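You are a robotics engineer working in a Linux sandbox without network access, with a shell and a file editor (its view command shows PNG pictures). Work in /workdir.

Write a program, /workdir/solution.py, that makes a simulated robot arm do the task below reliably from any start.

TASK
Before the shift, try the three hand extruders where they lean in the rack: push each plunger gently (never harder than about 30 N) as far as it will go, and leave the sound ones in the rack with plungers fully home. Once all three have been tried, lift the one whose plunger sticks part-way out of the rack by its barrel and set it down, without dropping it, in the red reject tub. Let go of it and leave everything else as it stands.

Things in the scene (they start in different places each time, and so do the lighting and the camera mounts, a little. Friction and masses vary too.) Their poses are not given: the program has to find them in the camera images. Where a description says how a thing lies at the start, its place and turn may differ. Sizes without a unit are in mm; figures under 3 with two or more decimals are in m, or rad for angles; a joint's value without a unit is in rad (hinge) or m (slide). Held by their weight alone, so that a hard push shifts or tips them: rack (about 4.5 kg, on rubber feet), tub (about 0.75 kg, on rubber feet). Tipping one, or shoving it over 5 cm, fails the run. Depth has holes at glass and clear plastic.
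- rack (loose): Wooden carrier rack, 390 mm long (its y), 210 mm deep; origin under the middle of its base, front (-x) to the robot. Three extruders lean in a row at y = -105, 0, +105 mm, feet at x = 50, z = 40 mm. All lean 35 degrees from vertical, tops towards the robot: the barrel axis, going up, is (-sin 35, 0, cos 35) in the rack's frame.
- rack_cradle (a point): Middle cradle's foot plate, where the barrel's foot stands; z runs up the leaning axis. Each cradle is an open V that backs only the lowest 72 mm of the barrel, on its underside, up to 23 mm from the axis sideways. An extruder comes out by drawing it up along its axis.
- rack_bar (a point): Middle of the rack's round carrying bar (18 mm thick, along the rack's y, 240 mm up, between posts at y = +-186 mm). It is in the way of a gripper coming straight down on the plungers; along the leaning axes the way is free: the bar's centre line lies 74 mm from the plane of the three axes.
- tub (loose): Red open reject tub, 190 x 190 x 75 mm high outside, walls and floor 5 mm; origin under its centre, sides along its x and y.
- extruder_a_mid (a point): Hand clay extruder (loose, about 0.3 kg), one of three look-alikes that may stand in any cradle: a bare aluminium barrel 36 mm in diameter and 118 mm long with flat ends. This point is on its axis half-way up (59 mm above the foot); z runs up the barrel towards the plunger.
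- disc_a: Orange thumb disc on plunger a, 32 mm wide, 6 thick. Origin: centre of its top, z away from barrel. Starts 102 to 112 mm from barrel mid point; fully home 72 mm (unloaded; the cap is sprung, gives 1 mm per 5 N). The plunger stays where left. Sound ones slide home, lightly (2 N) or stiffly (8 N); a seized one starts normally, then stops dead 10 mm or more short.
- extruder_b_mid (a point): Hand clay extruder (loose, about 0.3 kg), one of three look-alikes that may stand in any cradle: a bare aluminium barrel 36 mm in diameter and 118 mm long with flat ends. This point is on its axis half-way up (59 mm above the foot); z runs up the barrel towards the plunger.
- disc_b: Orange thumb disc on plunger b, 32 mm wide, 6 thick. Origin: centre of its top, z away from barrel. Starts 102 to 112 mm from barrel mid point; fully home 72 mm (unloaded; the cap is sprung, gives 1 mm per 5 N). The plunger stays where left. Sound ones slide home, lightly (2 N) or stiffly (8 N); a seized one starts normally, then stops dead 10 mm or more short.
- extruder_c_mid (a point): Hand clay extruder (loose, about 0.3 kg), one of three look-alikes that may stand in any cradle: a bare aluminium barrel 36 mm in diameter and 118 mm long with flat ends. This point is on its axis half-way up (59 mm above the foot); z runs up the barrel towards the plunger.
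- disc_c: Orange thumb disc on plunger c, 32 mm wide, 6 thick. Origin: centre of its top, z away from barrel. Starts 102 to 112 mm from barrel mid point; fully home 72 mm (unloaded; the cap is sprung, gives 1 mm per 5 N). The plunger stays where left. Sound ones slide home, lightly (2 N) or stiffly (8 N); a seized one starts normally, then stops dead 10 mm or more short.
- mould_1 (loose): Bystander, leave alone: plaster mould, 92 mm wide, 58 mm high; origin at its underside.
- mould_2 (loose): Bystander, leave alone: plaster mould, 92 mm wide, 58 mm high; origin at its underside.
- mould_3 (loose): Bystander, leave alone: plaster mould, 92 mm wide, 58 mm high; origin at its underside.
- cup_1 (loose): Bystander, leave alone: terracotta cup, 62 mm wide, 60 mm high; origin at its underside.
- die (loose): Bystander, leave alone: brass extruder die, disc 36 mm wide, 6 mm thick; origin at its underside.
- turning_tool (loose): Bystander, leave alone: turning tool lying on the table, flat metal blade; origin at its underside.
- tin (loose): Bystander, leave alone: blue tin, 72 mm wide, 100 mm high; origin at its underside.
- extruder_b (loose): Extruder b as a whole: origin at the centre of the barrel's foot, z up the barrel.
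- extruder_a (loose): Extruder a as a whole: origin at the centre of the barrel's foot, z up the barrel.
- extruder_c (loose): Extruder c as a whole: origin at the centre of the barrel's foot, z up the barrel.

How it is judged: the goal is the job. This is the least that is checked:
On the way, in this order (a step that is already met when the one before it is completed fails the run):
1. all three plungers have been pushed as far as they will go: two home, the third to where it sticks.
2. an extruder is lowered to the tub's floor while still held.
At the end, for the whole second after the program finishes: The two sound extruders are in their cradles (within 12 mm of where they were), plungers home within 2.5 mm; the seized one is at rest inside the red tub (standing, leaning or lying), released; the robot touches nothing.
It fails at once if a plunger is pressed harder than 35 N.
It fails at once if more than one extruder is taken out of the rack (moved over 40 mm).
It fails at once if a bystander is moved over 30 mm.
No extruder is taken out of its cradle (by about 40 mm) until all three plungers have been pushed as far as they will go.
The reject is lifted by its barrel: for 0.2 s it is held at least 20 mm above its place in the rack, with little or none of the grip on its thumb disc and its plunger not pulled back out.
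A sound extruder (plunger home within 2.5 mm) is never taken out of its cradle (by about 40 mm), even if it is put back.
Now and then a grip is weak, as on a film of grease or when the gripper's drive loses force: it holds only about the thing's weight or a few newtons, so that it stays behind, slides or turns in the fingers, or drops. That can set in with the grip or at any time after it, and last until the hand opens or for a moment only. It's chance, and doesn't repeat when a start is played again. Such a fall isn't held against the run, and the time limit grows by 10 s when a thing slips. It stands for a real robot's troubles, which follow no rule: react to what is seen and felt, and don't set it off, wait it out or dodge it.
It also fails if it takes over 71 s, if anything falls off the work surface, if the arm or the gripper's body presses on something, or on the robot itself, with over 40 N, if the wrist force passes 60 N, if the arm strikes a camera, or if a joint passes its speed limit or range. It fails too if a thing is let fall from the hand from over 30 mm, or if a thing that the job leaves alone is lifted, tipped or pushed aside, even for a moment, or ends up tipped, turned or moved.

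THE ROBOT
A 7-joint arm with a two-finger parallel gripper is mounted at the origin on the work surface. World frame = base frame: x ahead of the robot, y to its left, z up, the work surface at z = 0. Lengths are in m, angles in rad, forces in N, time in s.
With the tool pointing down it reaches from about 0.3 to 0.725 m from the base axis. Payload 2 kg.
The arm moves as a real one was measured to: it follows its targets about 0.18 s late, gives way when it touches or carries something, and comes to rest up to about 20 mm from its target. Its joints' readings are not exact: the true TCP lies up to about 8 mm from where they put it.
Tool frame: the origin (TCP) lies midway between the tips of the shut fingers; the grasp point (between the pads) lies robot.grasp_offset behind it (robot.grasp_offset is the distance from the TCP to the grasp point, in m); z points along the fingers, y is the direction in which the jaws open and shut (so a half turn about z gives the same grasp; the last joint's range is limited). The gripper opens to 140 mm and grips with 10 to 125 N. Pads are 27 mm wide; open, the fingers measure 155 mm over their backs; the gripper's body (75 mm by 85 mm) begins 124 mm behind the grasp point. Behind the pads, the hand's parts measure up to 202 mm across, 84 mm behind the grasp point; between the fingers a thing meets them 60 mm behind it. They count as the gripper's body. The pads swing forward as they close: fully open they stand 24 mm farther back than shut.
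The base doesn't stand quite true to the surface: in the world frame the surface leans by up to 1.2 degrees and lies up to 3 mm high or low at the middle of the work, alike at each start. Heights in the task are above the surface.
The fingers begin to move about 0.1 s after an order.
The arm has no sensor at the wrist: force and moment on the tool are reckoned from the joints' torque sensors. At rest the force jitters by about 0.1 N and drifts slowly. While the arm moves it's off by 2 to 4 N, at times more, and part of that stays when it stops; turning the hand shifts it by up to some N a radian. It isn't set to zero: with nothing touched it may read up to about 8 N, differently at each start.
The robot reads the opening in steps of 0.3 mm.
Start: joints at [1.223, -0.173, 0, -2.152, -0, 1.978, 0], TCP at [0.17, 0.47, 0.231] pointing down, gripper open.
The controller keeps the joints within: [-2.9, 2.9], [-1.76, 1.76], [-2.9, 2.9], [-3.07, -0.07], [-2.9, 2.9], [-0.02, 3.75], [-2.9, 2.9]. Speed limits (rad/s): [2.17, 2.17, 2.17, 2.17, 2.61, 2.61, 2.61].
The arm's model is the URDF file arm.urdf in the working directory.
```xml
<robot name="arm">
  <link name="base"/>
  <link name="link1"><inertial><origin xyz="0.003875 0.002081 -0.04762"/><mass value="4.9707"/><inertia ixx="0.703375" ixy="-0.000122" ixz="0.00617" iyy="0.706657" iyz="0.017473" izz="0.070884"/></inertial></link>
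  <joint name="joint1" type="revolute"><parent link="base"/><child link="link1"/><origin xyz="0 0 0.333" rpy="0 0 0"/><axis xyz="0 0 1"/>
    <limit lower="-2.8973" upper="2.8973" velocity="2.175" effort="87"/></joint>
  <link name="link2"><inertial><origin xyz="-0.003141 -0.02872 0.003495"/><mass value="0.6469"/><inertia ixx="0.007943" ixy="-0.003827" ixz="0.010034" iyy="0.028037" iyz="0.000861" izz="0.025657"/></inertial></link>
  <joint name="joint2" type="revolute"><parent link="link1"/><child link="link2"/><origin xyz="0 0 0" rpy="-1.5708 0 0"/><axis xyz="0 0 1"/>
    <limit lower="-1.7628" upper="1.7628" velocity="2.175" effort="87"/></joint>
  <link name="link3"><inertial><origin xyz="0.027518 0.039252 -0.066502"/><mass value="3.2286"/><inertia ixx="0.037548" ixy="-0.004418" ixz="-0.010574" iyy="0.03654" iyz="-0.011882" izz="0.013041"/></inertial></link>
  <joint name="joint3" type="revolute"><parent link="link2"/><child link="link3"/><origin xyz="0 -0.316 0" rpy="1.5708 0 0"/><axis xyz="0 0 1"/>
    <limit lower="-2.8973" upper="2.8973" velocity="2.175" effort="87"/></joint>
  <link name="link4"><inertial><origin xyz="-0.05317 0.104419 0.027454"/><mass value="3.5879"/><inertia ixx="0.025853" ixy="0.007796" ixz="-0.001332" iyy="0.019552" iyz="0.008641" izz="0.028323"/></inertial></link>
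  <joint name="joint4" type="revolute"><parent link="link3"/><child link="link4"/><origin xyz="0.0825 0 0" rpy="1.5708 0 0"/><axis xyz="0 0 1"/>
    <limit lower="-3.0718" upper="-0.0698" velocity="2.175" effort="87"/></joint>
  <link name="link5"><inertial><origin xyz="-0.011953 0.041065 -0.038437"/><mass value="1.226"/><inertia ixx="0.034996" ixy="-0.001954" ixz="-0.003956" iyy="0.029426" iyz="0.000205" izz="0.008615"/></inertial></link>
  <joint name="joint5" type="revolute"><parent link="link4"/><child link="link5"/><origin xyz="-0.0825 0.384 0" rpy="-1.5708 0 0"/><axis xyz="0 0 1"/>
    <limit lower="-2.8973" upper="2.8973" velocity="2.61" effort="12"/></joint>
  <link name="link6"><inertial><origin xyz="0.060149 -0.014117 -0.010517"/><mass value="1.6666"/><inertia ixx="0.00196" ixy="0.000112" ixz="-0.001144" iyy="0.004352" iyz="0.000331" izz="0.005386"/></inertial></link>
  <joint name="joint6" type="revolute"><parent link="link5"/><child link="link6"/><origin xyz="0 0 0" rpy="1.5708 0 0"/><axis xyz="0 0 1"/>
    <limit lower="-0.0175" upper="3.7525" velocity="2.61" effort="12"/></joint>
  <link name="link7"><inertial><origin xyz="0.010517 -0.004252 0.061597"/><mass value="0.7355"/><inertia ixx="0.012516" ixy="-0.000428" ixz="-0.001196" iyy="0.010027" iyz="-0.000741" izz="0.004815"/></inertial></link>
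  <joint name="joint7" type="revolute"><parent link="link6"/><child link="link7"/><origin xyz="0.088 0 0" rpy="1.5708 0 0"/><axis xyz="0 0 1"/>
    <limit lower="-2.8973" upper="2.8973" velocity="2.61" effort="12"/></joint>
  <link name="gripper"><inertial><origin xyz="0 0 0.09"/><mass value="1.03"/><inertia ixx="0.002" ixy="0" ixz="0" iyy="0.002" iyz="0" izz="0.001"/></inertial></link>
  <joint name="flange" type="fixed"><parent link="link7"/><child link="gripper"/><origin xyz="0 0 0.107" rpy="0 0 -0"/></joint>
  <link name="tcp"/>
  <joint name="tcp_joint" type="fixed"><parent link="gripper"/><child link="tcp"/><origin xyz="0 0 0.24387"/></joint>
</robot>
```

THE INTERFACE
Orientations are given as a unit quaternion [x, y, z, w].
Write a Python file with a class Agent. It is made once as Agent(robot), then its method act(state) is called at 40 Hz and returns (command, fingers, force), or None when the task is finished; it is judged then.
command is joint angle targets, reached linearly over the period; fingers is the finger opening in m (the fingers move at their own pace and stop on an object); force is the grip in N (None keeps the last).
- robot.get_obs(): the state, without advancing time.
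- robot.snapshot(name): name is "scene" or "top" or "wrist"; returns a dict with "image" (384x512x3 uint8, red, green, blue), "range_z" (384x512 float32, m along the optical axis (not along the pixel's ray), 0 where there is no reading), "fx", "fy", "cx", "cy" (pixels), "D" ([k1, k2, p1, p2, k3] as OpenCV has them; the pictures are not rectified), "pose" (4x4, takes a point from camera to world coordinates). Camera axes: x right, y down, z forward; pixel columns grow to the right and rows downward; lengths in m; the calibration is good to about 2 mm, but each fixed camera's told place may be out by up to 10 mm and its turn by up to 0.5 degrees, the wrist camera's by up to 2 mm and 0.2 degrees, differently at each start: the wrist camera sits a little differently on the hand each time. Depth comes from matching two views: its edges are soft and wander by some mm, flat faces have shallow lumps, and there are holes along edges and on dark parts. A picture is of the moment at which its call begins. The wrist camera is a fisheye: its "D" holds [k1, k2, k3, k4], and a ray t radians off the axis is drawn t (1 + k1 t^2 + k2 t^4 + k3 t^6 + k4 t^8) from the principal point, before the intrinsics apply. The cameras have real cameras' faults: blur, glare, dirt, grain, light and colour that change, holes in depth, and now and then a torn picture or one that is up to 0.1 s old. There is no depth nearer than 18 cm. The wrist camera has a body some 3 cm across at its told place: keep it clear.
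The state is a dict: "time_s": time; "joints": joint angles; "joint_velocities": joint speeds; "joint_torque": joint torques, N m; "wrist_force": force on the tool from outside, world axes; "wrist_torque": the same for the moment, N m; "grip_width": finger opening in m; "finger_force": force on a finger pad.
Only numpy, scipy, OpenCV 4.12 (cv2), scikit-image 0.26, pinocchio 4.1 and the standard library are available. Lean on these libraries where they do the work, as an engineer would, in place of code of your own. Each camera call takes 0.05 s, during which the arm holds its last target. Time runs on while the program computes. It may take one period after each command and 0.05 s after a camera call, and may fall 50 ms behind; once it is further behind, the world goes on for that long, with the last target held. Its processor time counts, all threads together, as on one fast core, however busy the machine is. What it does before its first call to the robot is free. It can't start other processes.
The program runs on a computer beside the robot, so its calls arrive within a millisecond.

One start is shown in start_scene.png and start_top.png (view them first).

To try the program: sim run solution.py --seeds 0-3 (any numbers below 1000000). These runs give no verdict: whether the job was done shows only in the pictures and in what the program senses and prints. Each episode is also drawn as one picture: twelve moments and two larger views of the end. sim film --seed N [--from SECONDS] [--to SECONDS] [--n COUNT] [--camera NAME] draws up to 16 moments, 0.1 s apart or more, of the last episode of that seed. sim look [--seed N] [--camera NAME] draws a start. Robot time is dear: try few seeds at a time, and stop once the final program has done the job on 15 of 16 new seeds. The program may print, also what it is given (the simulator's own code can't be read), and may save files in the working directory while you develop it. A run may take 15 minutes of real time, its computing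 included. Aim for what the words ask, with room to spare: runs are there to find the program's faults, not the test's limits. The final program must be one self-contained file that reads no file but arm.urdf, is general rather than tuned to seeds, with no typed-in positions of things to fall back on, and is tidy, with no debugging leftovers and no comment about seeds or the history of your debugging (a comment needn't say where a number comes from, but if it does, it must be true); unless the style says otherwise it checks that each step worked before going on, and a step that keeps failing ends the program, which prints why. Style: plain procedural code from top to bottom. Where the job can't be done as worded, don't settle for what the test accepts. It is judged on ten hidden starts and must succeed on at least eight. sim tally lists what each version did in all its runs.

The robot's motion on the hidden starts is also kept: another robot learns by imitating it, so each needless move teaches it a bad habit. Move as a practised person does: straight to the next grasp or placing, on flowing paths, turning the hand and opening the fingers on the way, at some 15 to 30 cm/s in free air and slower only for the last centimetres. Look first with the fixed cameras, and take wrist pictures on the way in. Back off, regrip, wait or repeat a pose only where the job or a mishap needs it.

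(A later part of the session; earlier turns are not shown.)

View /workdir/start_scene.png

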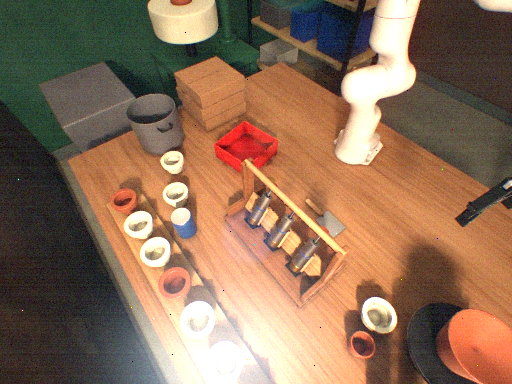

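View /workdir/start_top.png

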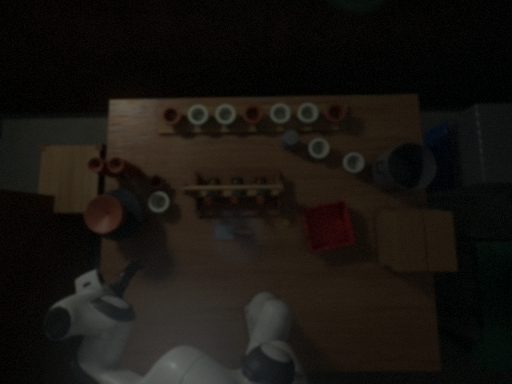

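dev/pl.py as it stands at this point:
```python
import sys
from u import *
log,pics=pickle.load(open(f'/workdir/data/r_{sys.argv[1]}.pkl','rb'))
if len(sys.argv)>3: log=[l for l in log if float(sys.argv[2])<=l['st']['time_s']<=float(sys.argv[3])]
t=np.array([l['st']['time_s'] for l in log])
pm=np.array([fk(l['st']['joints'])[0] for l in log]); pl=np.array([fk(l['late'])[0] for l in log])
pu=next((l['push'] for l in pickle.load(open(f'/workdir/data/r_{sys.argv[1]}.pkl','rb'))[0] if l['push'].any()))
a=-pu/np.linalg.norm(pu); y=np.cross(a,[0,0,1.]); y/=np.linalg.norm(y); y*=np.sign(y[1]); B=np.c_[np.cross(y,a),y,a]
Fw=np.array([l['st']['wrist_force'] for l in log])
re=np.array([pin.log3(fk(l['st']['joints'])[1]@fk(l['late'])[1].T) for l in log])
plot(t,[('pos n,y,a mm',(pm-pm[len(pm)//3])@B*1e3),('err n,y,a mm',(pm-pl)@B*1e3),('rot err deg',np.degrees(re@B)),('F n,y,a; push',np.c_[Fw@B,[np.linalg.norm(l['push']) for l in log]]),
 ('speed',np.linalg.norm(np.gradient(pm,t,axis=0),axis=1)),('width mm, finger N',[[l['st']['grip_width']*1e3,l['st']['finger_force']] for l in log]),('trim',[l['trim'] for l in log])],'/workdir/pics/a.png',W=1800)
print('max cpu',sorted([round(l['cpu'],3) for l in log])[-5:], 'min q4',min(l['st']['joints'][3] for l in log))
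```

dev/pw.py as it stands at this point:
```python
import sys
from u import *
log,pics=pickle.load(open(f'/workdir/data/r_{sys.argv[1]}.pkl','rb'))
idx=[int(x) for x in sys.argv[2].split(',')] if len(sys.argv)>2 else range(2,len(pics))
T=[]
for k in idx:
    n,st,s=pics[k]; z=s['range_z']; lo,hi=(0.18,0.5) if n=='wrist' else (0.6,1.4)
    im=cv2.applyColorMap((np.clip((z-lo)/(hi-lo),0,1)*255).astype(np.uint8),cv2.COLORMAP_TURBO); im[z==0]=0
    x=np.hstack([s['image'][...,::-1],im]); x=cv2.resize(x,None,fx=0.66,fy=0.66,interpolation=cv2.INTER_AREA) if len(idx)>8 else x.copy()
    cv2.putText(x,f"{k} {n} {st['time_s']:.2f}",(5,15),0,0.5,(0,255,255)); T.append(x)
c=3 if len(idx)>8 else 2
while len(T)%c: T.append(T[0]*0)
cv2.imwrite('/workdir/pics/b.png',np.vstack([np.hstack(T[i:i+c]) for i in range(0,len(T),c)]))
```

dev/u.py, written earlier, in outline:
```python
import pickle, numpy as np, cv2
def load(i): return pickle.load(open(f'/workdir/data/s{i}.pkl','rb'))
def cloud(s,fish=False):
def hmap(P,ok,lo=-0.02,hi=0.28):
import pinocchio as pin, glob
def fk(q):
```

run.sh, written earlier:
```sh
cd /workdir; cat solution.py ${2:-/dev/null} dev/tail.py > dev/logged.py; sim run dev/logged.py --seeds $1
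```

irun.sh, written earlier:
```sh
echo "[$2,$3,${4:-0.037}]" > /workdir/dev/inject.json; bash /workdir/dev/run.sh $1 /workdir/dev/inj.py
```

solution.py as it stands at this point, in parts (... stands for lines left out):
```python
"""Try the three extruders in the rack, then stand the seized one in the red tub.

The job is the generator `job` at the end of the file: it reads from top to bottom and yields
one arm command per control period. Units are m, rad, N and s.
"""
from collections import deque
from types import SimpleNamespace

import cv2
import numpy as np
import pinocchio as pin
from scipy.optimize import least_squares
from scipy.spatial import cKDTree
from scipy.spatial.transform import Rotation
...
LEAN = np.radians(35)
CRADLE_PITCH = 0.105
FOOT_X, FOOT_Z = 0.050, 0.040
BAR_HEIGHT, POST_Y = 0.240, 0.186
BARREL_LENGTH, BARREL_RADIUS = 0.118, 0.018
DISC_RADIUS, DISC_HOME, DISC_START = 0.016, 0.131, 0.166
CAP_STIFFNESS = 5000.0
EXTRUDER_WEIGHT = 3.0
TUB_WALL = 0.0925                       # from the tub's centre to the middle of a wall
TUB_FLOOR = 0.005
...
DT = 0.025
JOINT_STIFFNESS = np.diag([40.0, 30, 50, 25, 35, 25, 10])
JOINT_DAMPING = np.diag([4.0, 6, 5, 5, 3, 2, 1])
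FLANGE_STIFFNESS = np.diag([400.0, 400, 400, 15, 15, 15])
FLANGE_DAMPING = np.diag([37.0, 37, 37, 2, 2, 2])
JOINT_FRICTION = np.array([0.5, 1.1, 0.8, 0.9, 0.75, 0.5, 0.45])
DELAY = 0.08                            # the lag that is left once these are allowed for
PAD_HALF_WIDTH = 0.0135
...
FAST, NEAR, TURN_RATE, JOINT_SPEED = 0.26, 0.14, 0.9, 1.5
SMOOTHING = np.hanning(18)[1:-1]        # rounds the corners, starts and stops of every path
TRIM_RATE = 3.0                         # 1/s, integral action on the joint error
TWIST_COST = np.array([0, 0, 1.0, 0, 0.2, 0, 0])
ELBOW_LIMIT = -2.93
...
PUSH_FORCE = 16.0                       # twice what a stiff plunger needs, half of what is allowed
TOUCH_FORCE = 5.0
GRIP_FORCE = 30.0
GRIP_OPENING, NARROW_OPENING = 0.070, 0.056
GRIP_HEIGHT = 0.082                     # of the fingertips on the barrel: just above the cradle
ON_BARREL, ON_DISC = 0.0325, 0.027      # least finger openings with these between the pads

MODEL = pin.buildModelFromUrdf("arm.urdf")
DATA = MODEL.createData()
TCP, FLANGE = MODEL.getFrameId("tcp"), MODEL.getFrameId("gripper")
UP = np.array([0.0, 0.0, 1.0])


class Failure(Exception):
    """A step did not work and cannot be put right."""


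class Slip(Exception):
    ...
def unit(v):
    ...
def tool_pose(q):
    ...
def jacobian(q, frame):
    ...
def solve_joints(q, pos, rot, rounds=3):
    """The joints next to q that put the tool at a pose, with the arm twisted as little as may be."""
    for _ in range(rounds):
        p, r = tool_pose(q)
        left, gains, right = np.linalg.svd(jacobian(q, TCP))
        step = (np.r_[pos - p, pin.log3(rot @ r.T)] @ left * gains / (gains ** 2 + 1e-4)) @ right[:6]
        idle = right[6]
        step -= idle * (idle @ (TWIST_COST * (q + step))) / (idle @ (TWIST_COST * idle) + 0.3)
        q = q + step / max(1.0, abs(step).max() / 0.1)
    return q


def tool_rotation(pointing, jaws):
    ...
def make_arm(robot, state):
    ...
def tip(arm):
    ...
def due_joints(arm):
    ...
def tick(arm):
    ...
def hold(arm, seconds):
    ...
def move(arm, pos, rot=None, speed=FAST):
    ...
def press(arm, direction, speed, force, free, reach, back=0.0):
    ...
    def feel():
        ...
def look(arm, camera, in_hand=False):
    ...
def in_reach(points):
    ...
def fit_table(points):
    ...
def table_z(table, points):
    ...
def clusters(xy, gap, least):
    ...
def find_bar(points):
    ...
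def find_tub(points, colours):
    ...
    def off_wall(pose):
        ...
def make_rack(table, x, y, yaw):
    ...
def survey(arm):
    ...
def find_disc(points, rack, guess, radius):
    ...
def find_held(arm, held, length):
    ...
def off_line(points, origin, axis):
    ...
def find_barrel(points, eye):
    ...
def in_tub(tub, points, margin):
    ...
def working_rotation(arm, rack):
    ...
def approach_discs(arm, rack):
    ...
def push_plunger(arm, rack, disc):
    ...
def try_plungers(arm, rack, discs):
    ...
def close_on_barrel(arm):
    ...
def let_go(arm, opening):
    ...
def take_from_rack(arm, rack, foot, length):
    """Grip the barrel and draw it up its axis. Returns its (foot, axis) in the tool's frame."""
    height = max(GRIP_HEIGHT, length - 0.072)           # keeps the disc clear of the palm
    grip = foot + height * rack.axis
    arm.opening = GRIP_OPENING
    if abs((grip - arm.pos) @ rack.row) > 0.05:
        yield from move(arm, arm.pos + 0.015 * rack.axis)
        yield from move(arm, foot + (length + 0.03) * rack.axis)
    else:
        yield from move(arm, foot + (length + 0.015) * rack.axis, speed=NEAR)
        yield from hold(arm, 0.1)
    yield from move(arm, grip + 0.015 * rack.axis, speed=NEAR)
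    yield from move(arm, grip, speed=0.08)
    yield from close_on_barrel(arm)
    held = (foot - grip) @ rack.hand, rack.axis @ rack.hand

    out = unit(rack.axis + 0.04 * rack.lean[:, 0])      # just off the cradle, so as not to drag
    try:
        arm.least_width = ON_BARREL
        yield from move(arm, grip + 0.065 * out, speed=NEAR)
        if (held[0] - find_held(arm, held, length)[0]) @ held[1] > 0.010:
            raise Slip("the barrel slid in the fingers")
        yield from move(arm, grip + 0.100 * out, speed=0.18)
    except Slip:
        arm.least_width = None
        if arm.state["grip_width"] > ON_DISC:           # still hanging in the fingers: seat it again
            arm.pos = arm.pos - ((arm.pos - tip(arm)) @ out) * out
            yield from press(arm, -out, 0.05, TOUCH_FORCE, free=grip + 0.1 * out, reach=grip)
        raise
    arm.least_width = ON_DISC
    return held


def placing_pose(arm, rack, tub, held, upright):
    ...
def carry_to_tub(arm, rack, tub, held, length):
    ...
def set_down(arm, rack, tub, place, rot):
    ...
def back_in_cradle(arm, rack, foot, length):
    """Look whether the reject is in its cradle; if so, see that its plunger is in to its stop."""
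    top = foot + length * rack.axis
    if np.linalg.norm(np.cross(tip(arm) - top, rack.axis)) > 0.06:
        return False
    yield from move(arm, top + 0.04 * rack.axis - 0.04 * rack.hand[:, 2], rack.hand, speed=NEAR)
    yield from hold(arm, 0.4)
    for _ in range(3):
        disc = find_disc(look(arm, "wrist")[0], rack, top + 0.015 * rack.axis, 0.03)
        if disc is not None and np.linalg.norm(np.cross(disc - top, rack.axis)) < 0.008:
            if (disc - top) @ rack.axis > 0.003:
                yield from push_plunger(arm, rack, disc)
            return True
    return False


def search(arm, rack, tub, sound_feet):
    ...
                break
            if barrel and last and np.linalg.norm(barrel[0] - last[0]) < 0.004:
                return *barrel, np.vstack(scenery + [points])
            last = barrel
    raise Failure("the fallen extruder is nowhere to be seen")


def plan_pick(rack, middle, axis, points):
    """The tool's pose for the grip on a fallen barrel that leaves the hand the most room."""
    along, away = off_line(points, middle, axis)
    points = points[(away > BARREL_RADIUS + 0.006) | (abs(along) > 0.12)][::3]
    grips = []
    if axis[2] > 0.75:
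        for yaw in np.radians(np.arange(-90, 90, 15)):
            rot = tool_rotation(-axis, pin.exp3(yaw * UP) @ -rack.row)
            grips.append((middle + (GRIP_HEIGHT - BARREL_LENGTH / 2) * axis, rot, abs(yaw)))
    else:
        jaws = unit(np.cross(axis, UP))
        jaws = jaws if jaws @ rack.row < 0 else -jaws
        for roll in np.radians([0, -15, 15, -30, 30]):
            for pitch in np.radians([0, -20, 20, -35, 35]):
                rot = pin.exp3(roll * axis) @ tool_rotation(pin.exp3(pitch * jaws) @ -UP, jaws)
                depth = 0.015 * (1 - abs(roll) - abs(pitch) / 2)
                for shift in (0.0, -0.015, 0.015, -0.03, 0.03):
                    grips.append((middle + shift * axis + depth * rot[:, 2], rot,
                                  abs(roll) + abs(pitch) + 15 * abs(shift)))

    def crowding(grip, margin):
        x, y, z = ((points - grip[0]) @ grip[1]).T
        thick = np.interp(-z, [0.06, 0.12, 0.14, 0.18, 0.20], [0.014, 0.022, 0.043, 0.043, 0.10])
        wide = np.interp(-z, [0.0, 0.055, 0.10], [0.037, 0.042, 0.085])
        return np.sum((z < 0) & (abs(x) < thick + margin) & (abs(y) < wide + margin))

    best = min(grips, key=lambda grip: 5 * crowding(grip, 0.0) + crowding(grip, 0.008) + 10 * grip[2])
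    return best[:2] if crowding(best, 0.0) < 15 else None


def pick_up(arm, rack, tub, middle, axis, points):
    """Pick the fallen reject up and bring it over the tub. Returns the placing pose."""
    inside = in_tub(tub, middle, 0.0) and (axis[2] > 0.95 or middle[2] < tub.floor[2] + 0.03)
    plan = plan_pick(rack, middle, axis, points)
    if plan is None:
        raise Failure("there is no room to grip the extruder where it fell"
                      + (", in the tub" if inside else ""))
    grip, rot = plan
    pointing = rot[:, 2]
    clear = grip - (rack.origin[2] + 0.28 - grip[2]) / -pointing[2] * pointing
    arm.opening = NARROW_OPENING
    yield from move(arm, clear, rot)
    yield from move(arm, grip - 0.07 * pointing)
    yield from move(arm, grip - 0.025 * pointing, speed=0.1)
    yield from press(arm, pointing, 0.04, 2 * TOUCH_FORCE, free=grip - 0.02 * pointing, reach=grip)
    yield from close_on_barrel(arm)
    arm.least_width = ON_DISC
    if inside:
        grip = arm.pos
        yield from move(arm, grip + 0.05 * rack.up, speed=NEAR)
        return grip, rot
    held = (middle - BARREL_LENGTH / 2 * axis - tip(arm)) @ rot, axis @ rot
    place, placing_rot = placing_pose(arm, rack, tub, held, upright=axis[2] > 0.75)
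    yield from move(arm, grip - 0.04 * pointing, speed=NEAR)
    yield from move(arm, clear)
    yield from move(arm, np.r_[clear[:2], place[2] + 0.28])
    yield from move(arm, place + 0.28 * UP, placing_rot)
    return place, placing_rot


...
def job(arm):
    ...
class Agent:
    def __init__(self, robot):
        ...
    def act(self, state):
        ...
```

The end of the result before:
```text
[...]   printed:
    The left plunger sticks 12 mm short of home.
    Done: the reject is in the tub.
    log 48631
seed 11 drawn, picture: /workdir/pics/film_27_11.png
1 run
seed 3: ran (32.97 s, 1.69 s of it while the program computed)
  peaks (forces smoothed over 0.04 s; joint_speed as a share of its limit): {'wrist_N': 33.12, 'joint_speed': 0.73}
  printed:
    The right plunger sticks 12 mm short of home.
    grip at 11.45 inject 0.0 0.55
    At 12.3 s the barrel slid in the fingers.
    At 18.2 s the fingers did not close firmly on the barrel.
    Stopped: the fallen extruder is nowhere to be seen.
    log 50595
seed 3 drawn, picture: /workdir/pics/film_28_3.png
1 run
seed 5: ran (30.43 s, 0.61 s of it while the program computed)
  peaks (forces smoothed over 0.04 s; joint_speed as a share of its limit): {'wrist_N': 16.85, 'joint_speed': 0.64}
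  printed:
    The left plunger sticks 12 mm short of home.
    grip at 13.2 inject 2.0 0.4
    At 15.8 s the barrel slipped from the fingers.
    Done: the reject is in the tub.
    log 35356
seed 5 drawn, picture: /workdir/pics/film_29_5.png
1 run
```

```bash
cd /workdir/dev; python pl.py 50595 10 24; python pw.py 50595 ; sim film --seed 3 --from 12 --to 21 --n 16 --camera wrist
```

View /workdir/pics/a.png

View /workdir/pics/b.png

View /workdir/pics/film_29_5.png

```text
max cpu [0.145, 0.148, 0.149, 0.152, 0.156] min q4 -2.922961553658446
picture: /workdir/dev/pics/part_0_3.png
```

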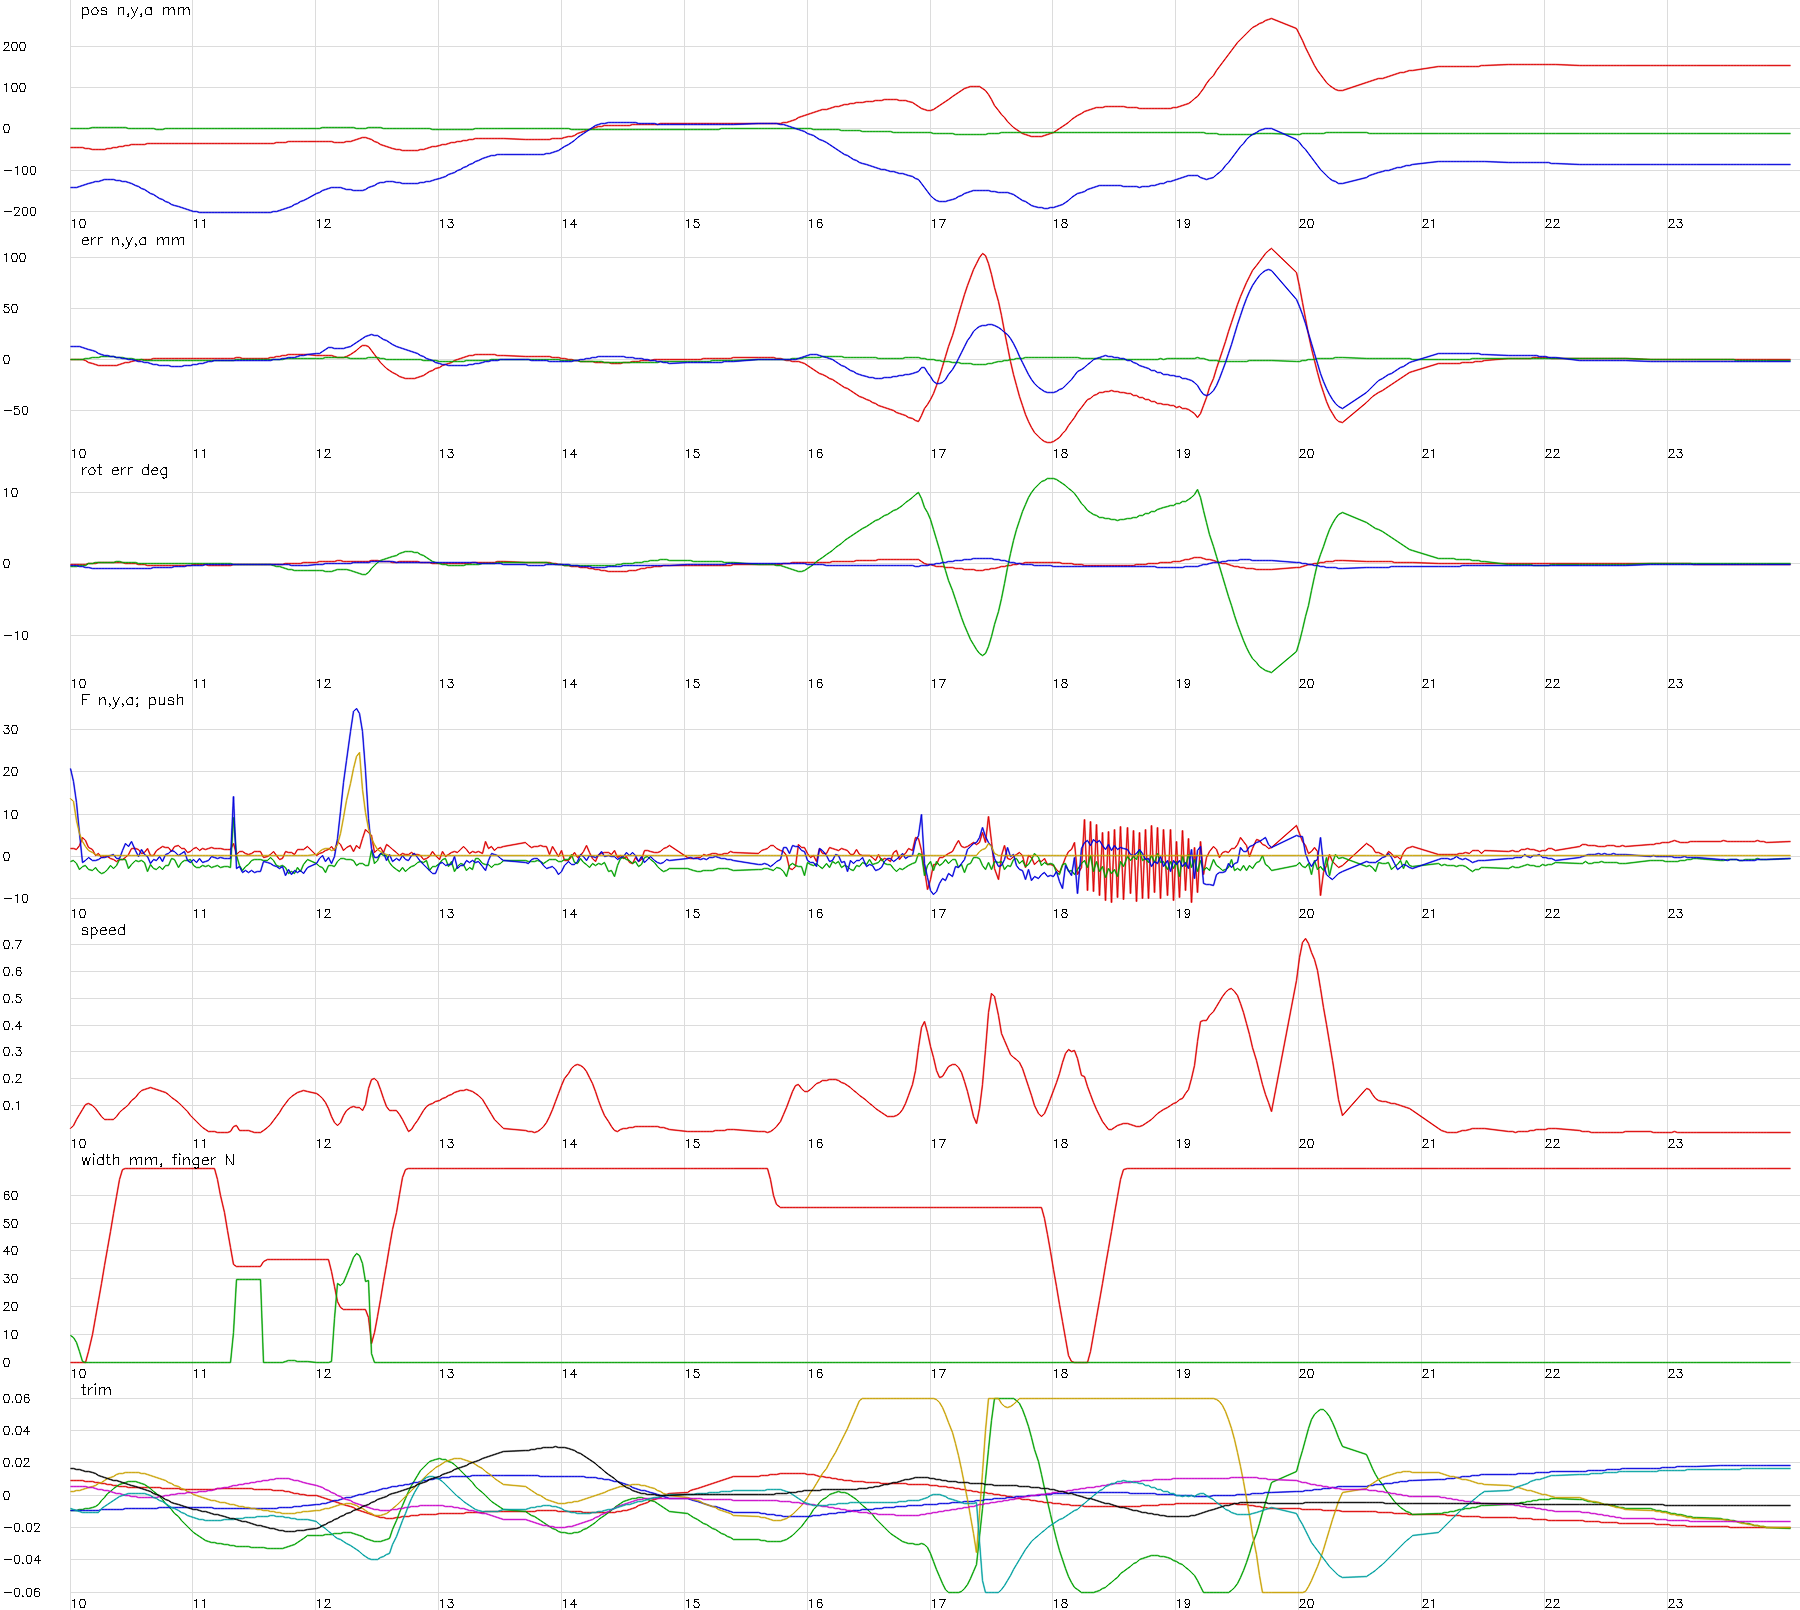

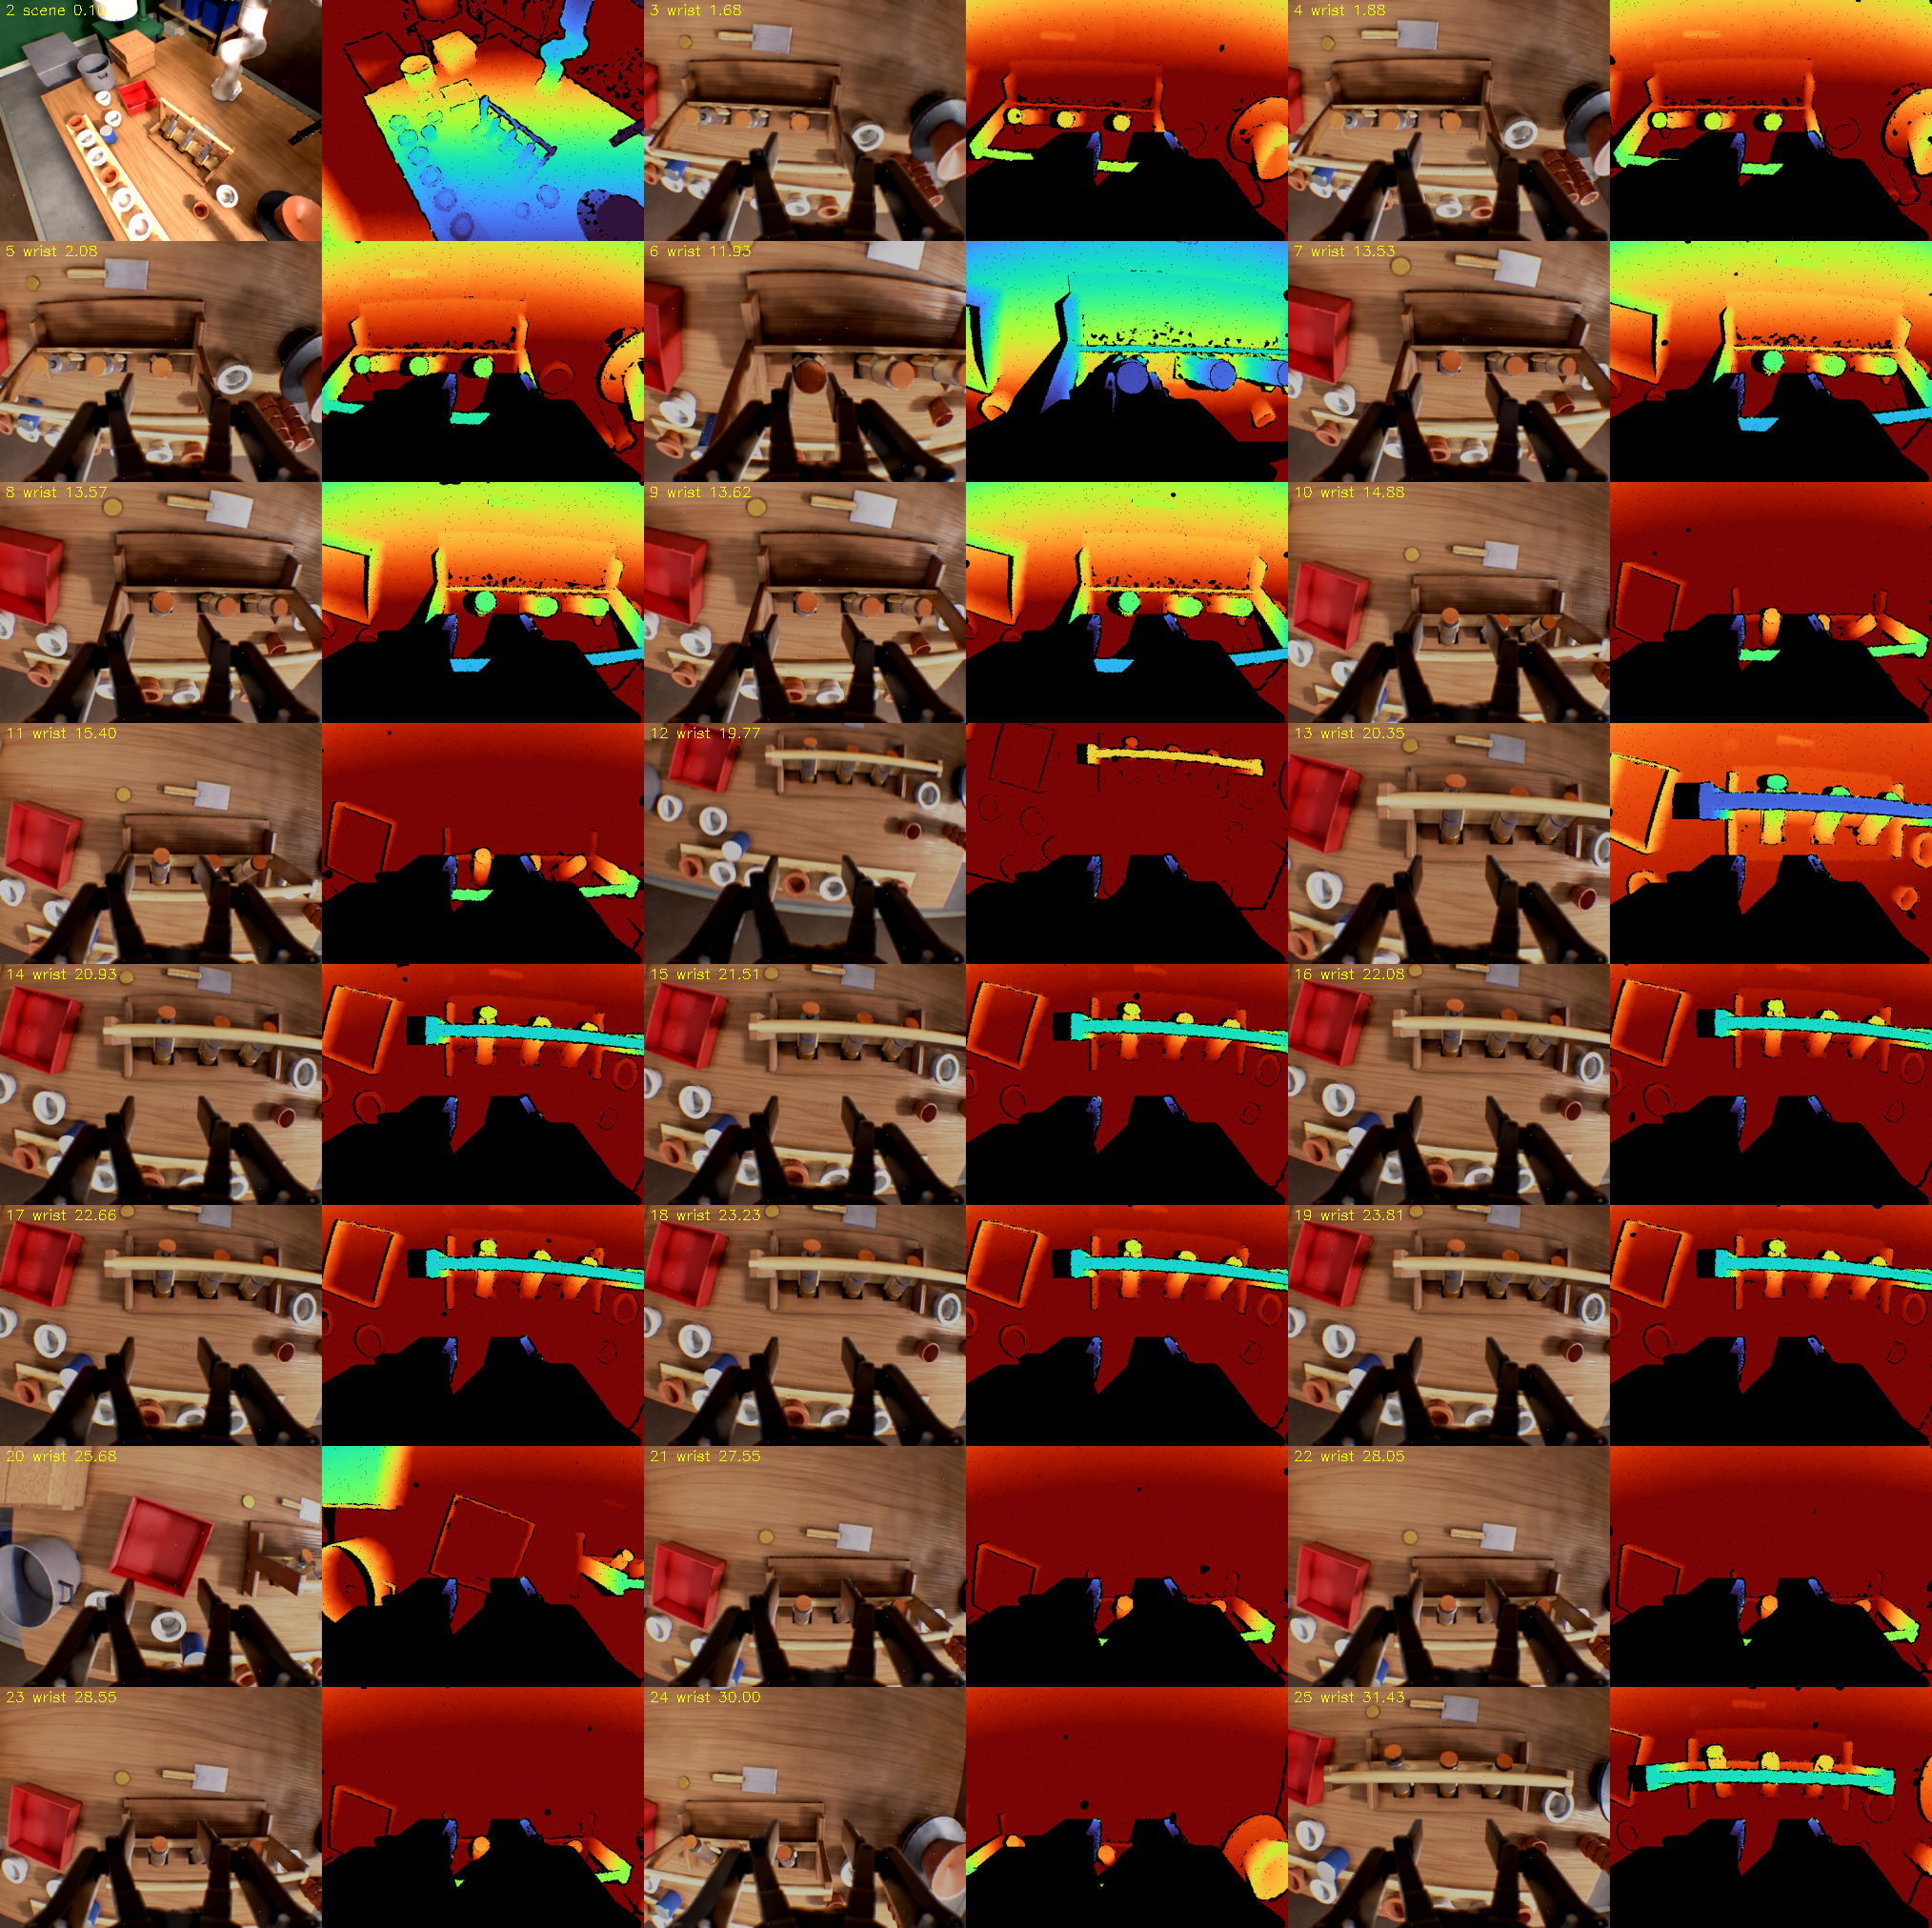

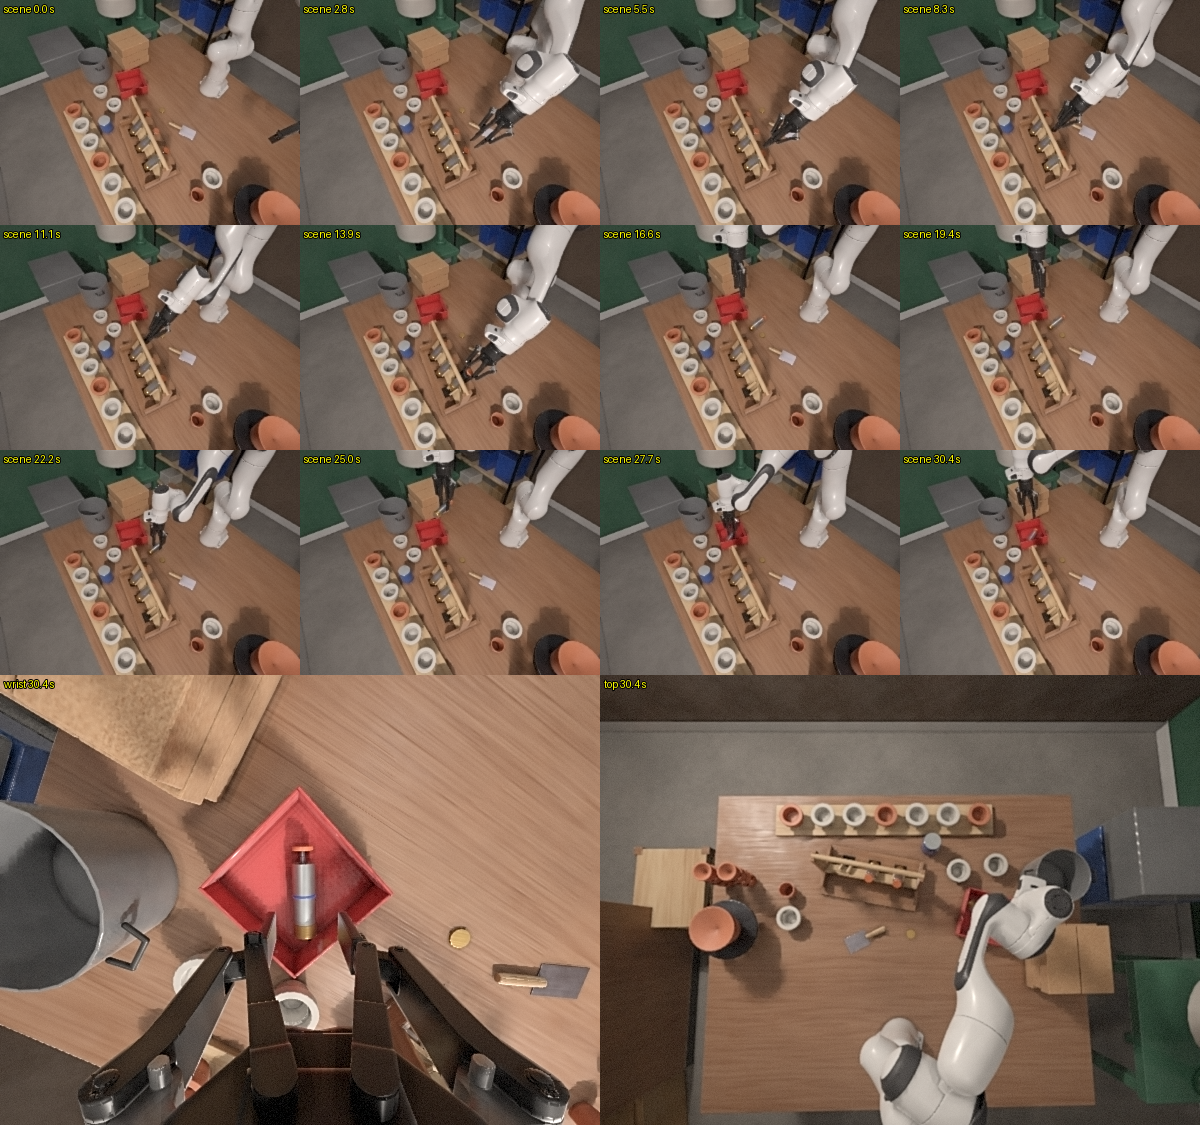

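```bash
cd /workdir/dev; cat > t4.py <<'E'
import os,sys,time; os.chdir('/workdir'); sys.path.insert(0,'/workdir')
from u import *; import solution as S
class R:
    def __init__(s,p): s.p=p; s.n=-1
    def snapshot(s,n): s.n+=1; return s.p[s.n][2]
log,pics=pickle.load(open(f'data/r_{sys.argv[1]}.pkl','rb')); r=R(pics); arm=S.make_arm(r,pics[0][1])
rack,tub=S.survey(arm); ims=[]; seized=int(sys.argv[2])
for k in [int(x) for x in sys.argv[3].split(',')]:
    r.n=k-1; pts=S.look(arm,'wrist')[0]
    print(k,*[None if d is None else ((d-f)@rack.lean*1e3).round(1) for f in rack.feet for d in [S.find_disc(pts,rack,f+0.155*rack.axis,0.04)]])
    table=S.fit_table(pts); h=pts[:,2]-S.table_z(table,pts); p,_=fk(pics[k][1]['joints']); low=(h>0.012)&(h<0.17)&(S.off_line(pts,p,S.UP)[1]<0.4)
    for f in np.delete(rack.feet,seized,axis=0):
        al,aw=S.off_line(pts,f,rack.axis); low&=(aw>0.026)|(al>0.14)
    b=S.find_barrel(pts[low],np.array(pics[k][2]['pose'])[:3,3]); B=np.c_[rack.back,rack.row,rack.up]
    print('   barrel',b and (((b[0]-rack.origin)@B*1e3).round(),b[1]@B))
    L=(pts-rack.feet[seized])@B*1e3; L=L[abs(L[:,1])<9]; im=np.full((600,600,3),255,np.uint8)
    for x,y,z in L: cv2.circle(im,(int(400+2*x),int(500-2*z)),0,(0,0,0))
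    cv2.line(im,(400,500),(int(400-286*.574),int(500-286*.819)),(0,0,255)); ims.append(im)
cv2.imwrite('pics/b.png',np.hstack(ims[:3]))
E
python t4.py 50595 2 7,10,14,5,11,21,25
```

View /workdir/pics/b.png

```text
7 [  2.3  -4.5 130. ] [  0.6  -3.5 131.5] [ -8.3  -1.3 145.7]
   barrel (array([   2., -106.,  102.]), array([-0.6537, -0.0356,  0.7559]))
10 None None [ -7.4  -5.8 145.5]
   barrel (array([   7., -113.,  102.]), array([-0.6901,  0.0499,  0.722 ]))
14 None None [ -5.6  -5.5 144.7]
   barrel (array([   6., -113.,  100.]), array([-0.7039,  0.0465,  0.7088]))
5 [  4.   -1.5 169.1] [  3.3  -0.4 166.2] [  2.    0.4 173.8]
   barrel (array([  -0., -107.,  116.]), array([-0.5545, -0.0333,  0.8315]))
11 None None [ -7.3  -5.7 144.9]
   barrel (array([   7., -113.,  101.]), array([-0.7033,  0.0282,  0.7103]))
21 None None None
   barrel (array([  -6., -113.,  115.]), array([-0.7112,  0.0316,  0.7023]))
25 [  6.4  -7.9 128. ] [  4.3  -6.6 130.9] [ -5.2  -3.8 145.9]
   barrel None
```

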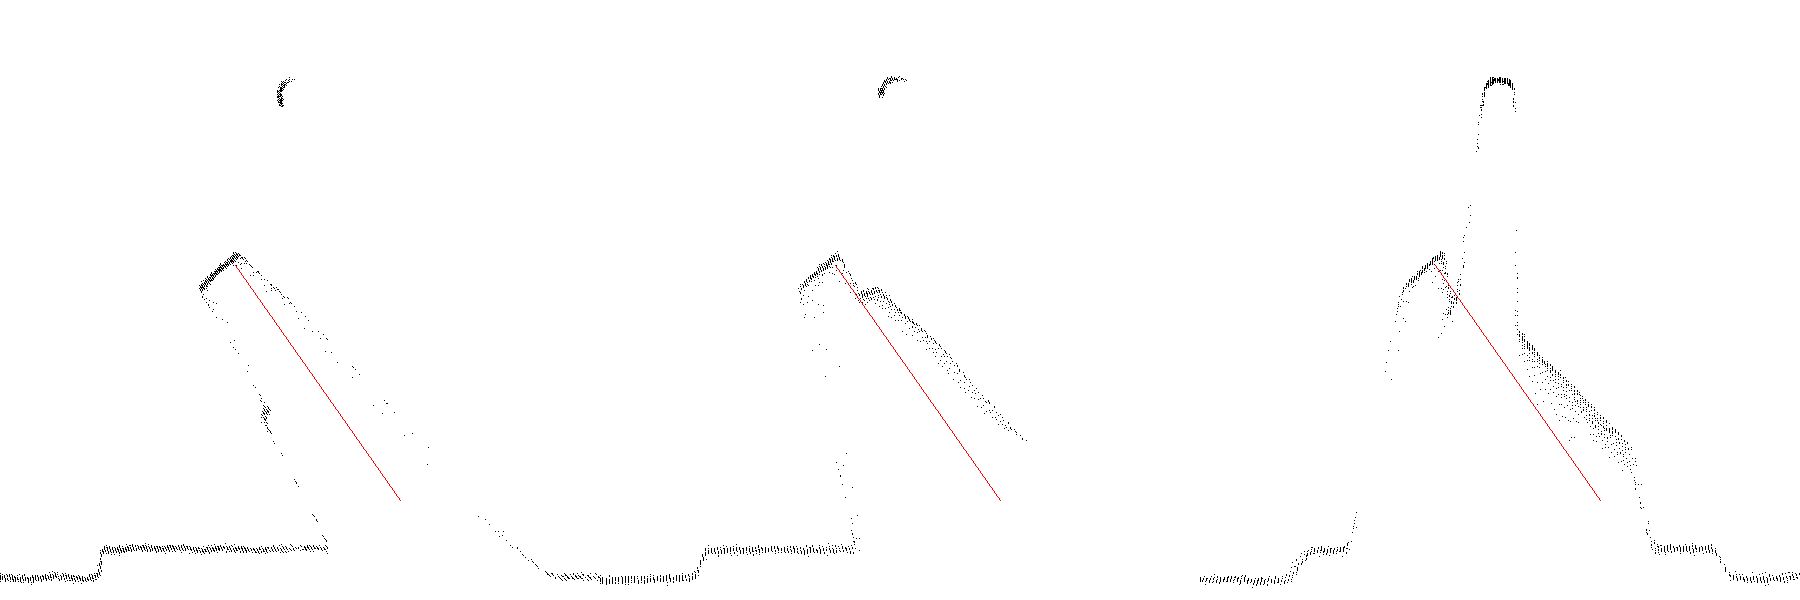

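```bash
cd /workdir; cat > dev/ed4.py <<'E'
s=open('solution.py').read()
def between(a,b,new):
    global s
    i=s.index(a); j=s.index(b,i); s=s[:i]+new+s[j:]
def rep(a,b):
    global s
    assert a in s,a; s=s.replace(a,b)
rep('UP = np.array([0.0, 0.0, 1.0])\n','''JOINT_LOW = MODEL.lowerPositionLimit + 0.08
JOINT_HIGH = MODEL.upperPositionLimit - [0.08, 0.08, 0.08, 0.7, 0.08, 0.08, 0.08]   # elbow stays bent
UP = np.array([0.0, 0.0, 1.0])
''')
rep('''        q = q + step / max(1.0, abs(step).max() / 0.1)
    return q
''','''        q = np.clip(q + step / max(1.0, abs(step).max() / 0.1), JOINT_LOW, JOINT_HIGH)
    return q


def reachable(arm, pos, rot):
    q = solve_joints(arm.q, pos, rot, 40)
    return min(*(q - JOINT_LOW), *(JOINT_HIGH - q)) > 0.03
''')
between('''        if arm.state["grip_width"] > ON_DISC: ''','''        raise
''','''        lifted = (tip(arm) + rack.hand @ find_held(arm, held, length)[0] - foot) @ rack.axis
        if lifted > 0.02 and arm.state["grip_width"] > ON_DISC:     # too high to let go of
            yield from hold(arm, 0.45)
            yield from press(arm, -out, 0.04, TOUCH_FORCE, free=arm.pos - 0.005 * out, reach=grip)
''')
rep("rack.axis)) < 0.008:","rack.axis)) < 0.018:")
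rep("top + 0.015 * rack.axis, 0.03)","top + 0.015 * rack.axis, 0.036)")
between("def plan_pick","    arm.opening = NARROW_OPENING",'''def plan_pick(arm, rack, middle, axis, points):
    """The reachable grip on a fallen barrel that leaves the hand the most room, or None.

    Returns the tool's position and rotation, and where it starts from, higher than the rack.
    """
    along, away = off_line(points, middle, axis)
    points = points[(away > BARREL_RADIUS + 0.006) | (abs(along) > 0.12)][::3]
    level = -rack.row if axis[2] > 0.97 else unit(np.cross(axis, UP))
    level = level if level @ rack.row < 0 else -level
    grips = []                                              # (position, rotation, awkwardness)
    if axis[2] > 0.65:                                      # lengthwise, over the disc
        for turn in np.radians(np.arange(-90, 90, 15)):
            jaws = unit(np.cross(np.cross(axis, pin.exp3(turn * axis) @ level), axis))
            for pointing in (-axis, -unit(2 * axis + UP)):
                grips.append((middle + (GRIP_HEIGHT - BARREL_LENGTH / 2) * axis,
                              tool_rotation(unit(np.cross(np.cross(jaws, pointing), jaws)), jaws),
                              abs(turn)))
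    if axis[2] < 0.75:                                      # crosswise
        for roll, pitch in product(np.radians([0, -15, 15, -30, 30]), np.radians([0, -20, 20, -35, 35])):
            rot = pin.exp3(roll * axis) @ tool_rotation(pin.exp3(pitch * level) @ -UP, level)
            depth = 0.015 * (1 - abs(roll) - abs(pitch) / 2)
            if abs(rot[:, 2] @ axis) < 0.6:
                grips += [(middle + shift * axis + depth * rot[:, 2], rot,
                           abs(roll) + abs(pitch) + 15 * abs(shift))
                          for shift in (0.0, -0.015, 0.015, -0.03, 0.03)]

    def in_the_way(pos, rot, margin):
        x, y, z = ((points - pos) @ rot).T
        thick = np.interp(-z, [0.06, 0.12, 0.14, 0.18, 0.20], [0.014, 0.022, 0.043, 0.043, 0.10])
        wide = np.interp(-z, [0.0, 0.055, 0.10], [0.037, 0.042, 0.085])
        return np.sum((z < 0) & (abs(x) < thick + margin) & (abs(y) < wide + margin))

    grips = [grip for grip in grips if in_the_way(*grip[:2], 0.0) < 15]
    for pos, rot, _ in sorted(grips, key=lambda grip: in_the_way(*grip[:2], 0.008) + 10 * grip[2]):
        start = pos + (rack.origin[2] + 0.28 - pos[2]) / rot[2, 2] * rot[:, 2]
        if reachable(arm, pos, rot) and reachable(arm, start, rot):
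            return pos, rot, start
    return None


def pick_up(arm, rack, tub, middle, axis, points):
    """Pick the fallen reject up and bring it over the tub. Returns the placing pose."""
    inside = in_tub(tub, middle, 0.0) and (axis[2] > 0.95 or middle[2] < tub.floor[2] + 0.03)
    plan = plan_pick(arm, rack, middle, axis, points)
    if plan is None:
        raise Failure("there is no room to grip the extruder where it fell"
                      + (", in the tub" if inside else ""))
    grip, rot, clear = plan
    pointing = rot[:, 2]
''')
rep("upright=axis[2] > 0.75)","upright=axis @ pointing < -0.8)")
rep("from types import","from itertools import product\nfrom types import")
open('solution.py','w').write(s)
E
python dev/ed4.py; bash dev/irun.sh 3 0.0 0.9; bash dev/irun.sh 4 0.4 0.075;  bash dev/irun.sh 6 1.3 0.4
```

```text
seed 3: ran (21.47 s)
  peaks (forces smoothed over 0.04 s; joint_speed as a share of its limit): {'wrist_N': 19.01, 'joint_speed': 0.63}
  printed:
    The right plunger sticks 12 mm short of home.
    grip at 11.45 inject 0.0 0.9
    At 11.9 s the barrel slid in the fingers.
    Done: the reject is in the tub.
    log 50595
seed 3 drawn, picture: /workdir/pics/film_30_3.png
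1 run
seed 4: ran (17.88 s, 0.28 s of it while the program computed)
  peaks (forces smoothed over 0.04 s; joint_speed as a share of its limit): {'wrist_N': 19.67, 'joint_speed': 0.53}
  printed:
    The left plunger sticks 12 mm short of home.
    grip at 12.6 inject 0.4 0.075
    At 13.3 s the barrel slipped from the fingers.
    Stopped: there is no room to grip the extruder where it fell.
    log 33563
seed 4 drawn, picture: /workdir/pics/film_31_4.png
1 run
seed 6: ran (27.74 s, 0.24 s of it while the program computed)
  peaks (forces smoothed over 0.04 s; joint_speed as a share of its limit): {'wrist_N': 18.97, 'joint_speed': 0.63}
  printed:
    The left plunger sticks 12 mm short of home.
    grip at 12.75 inject 1.3 0.4
    At 14.6 s the barrel slipped from the fingers.
    Done: the reject is in the tub.
    log 35493
seed 6 drawn, picture: /workdir/pics/film_32_6.png
1 run
```

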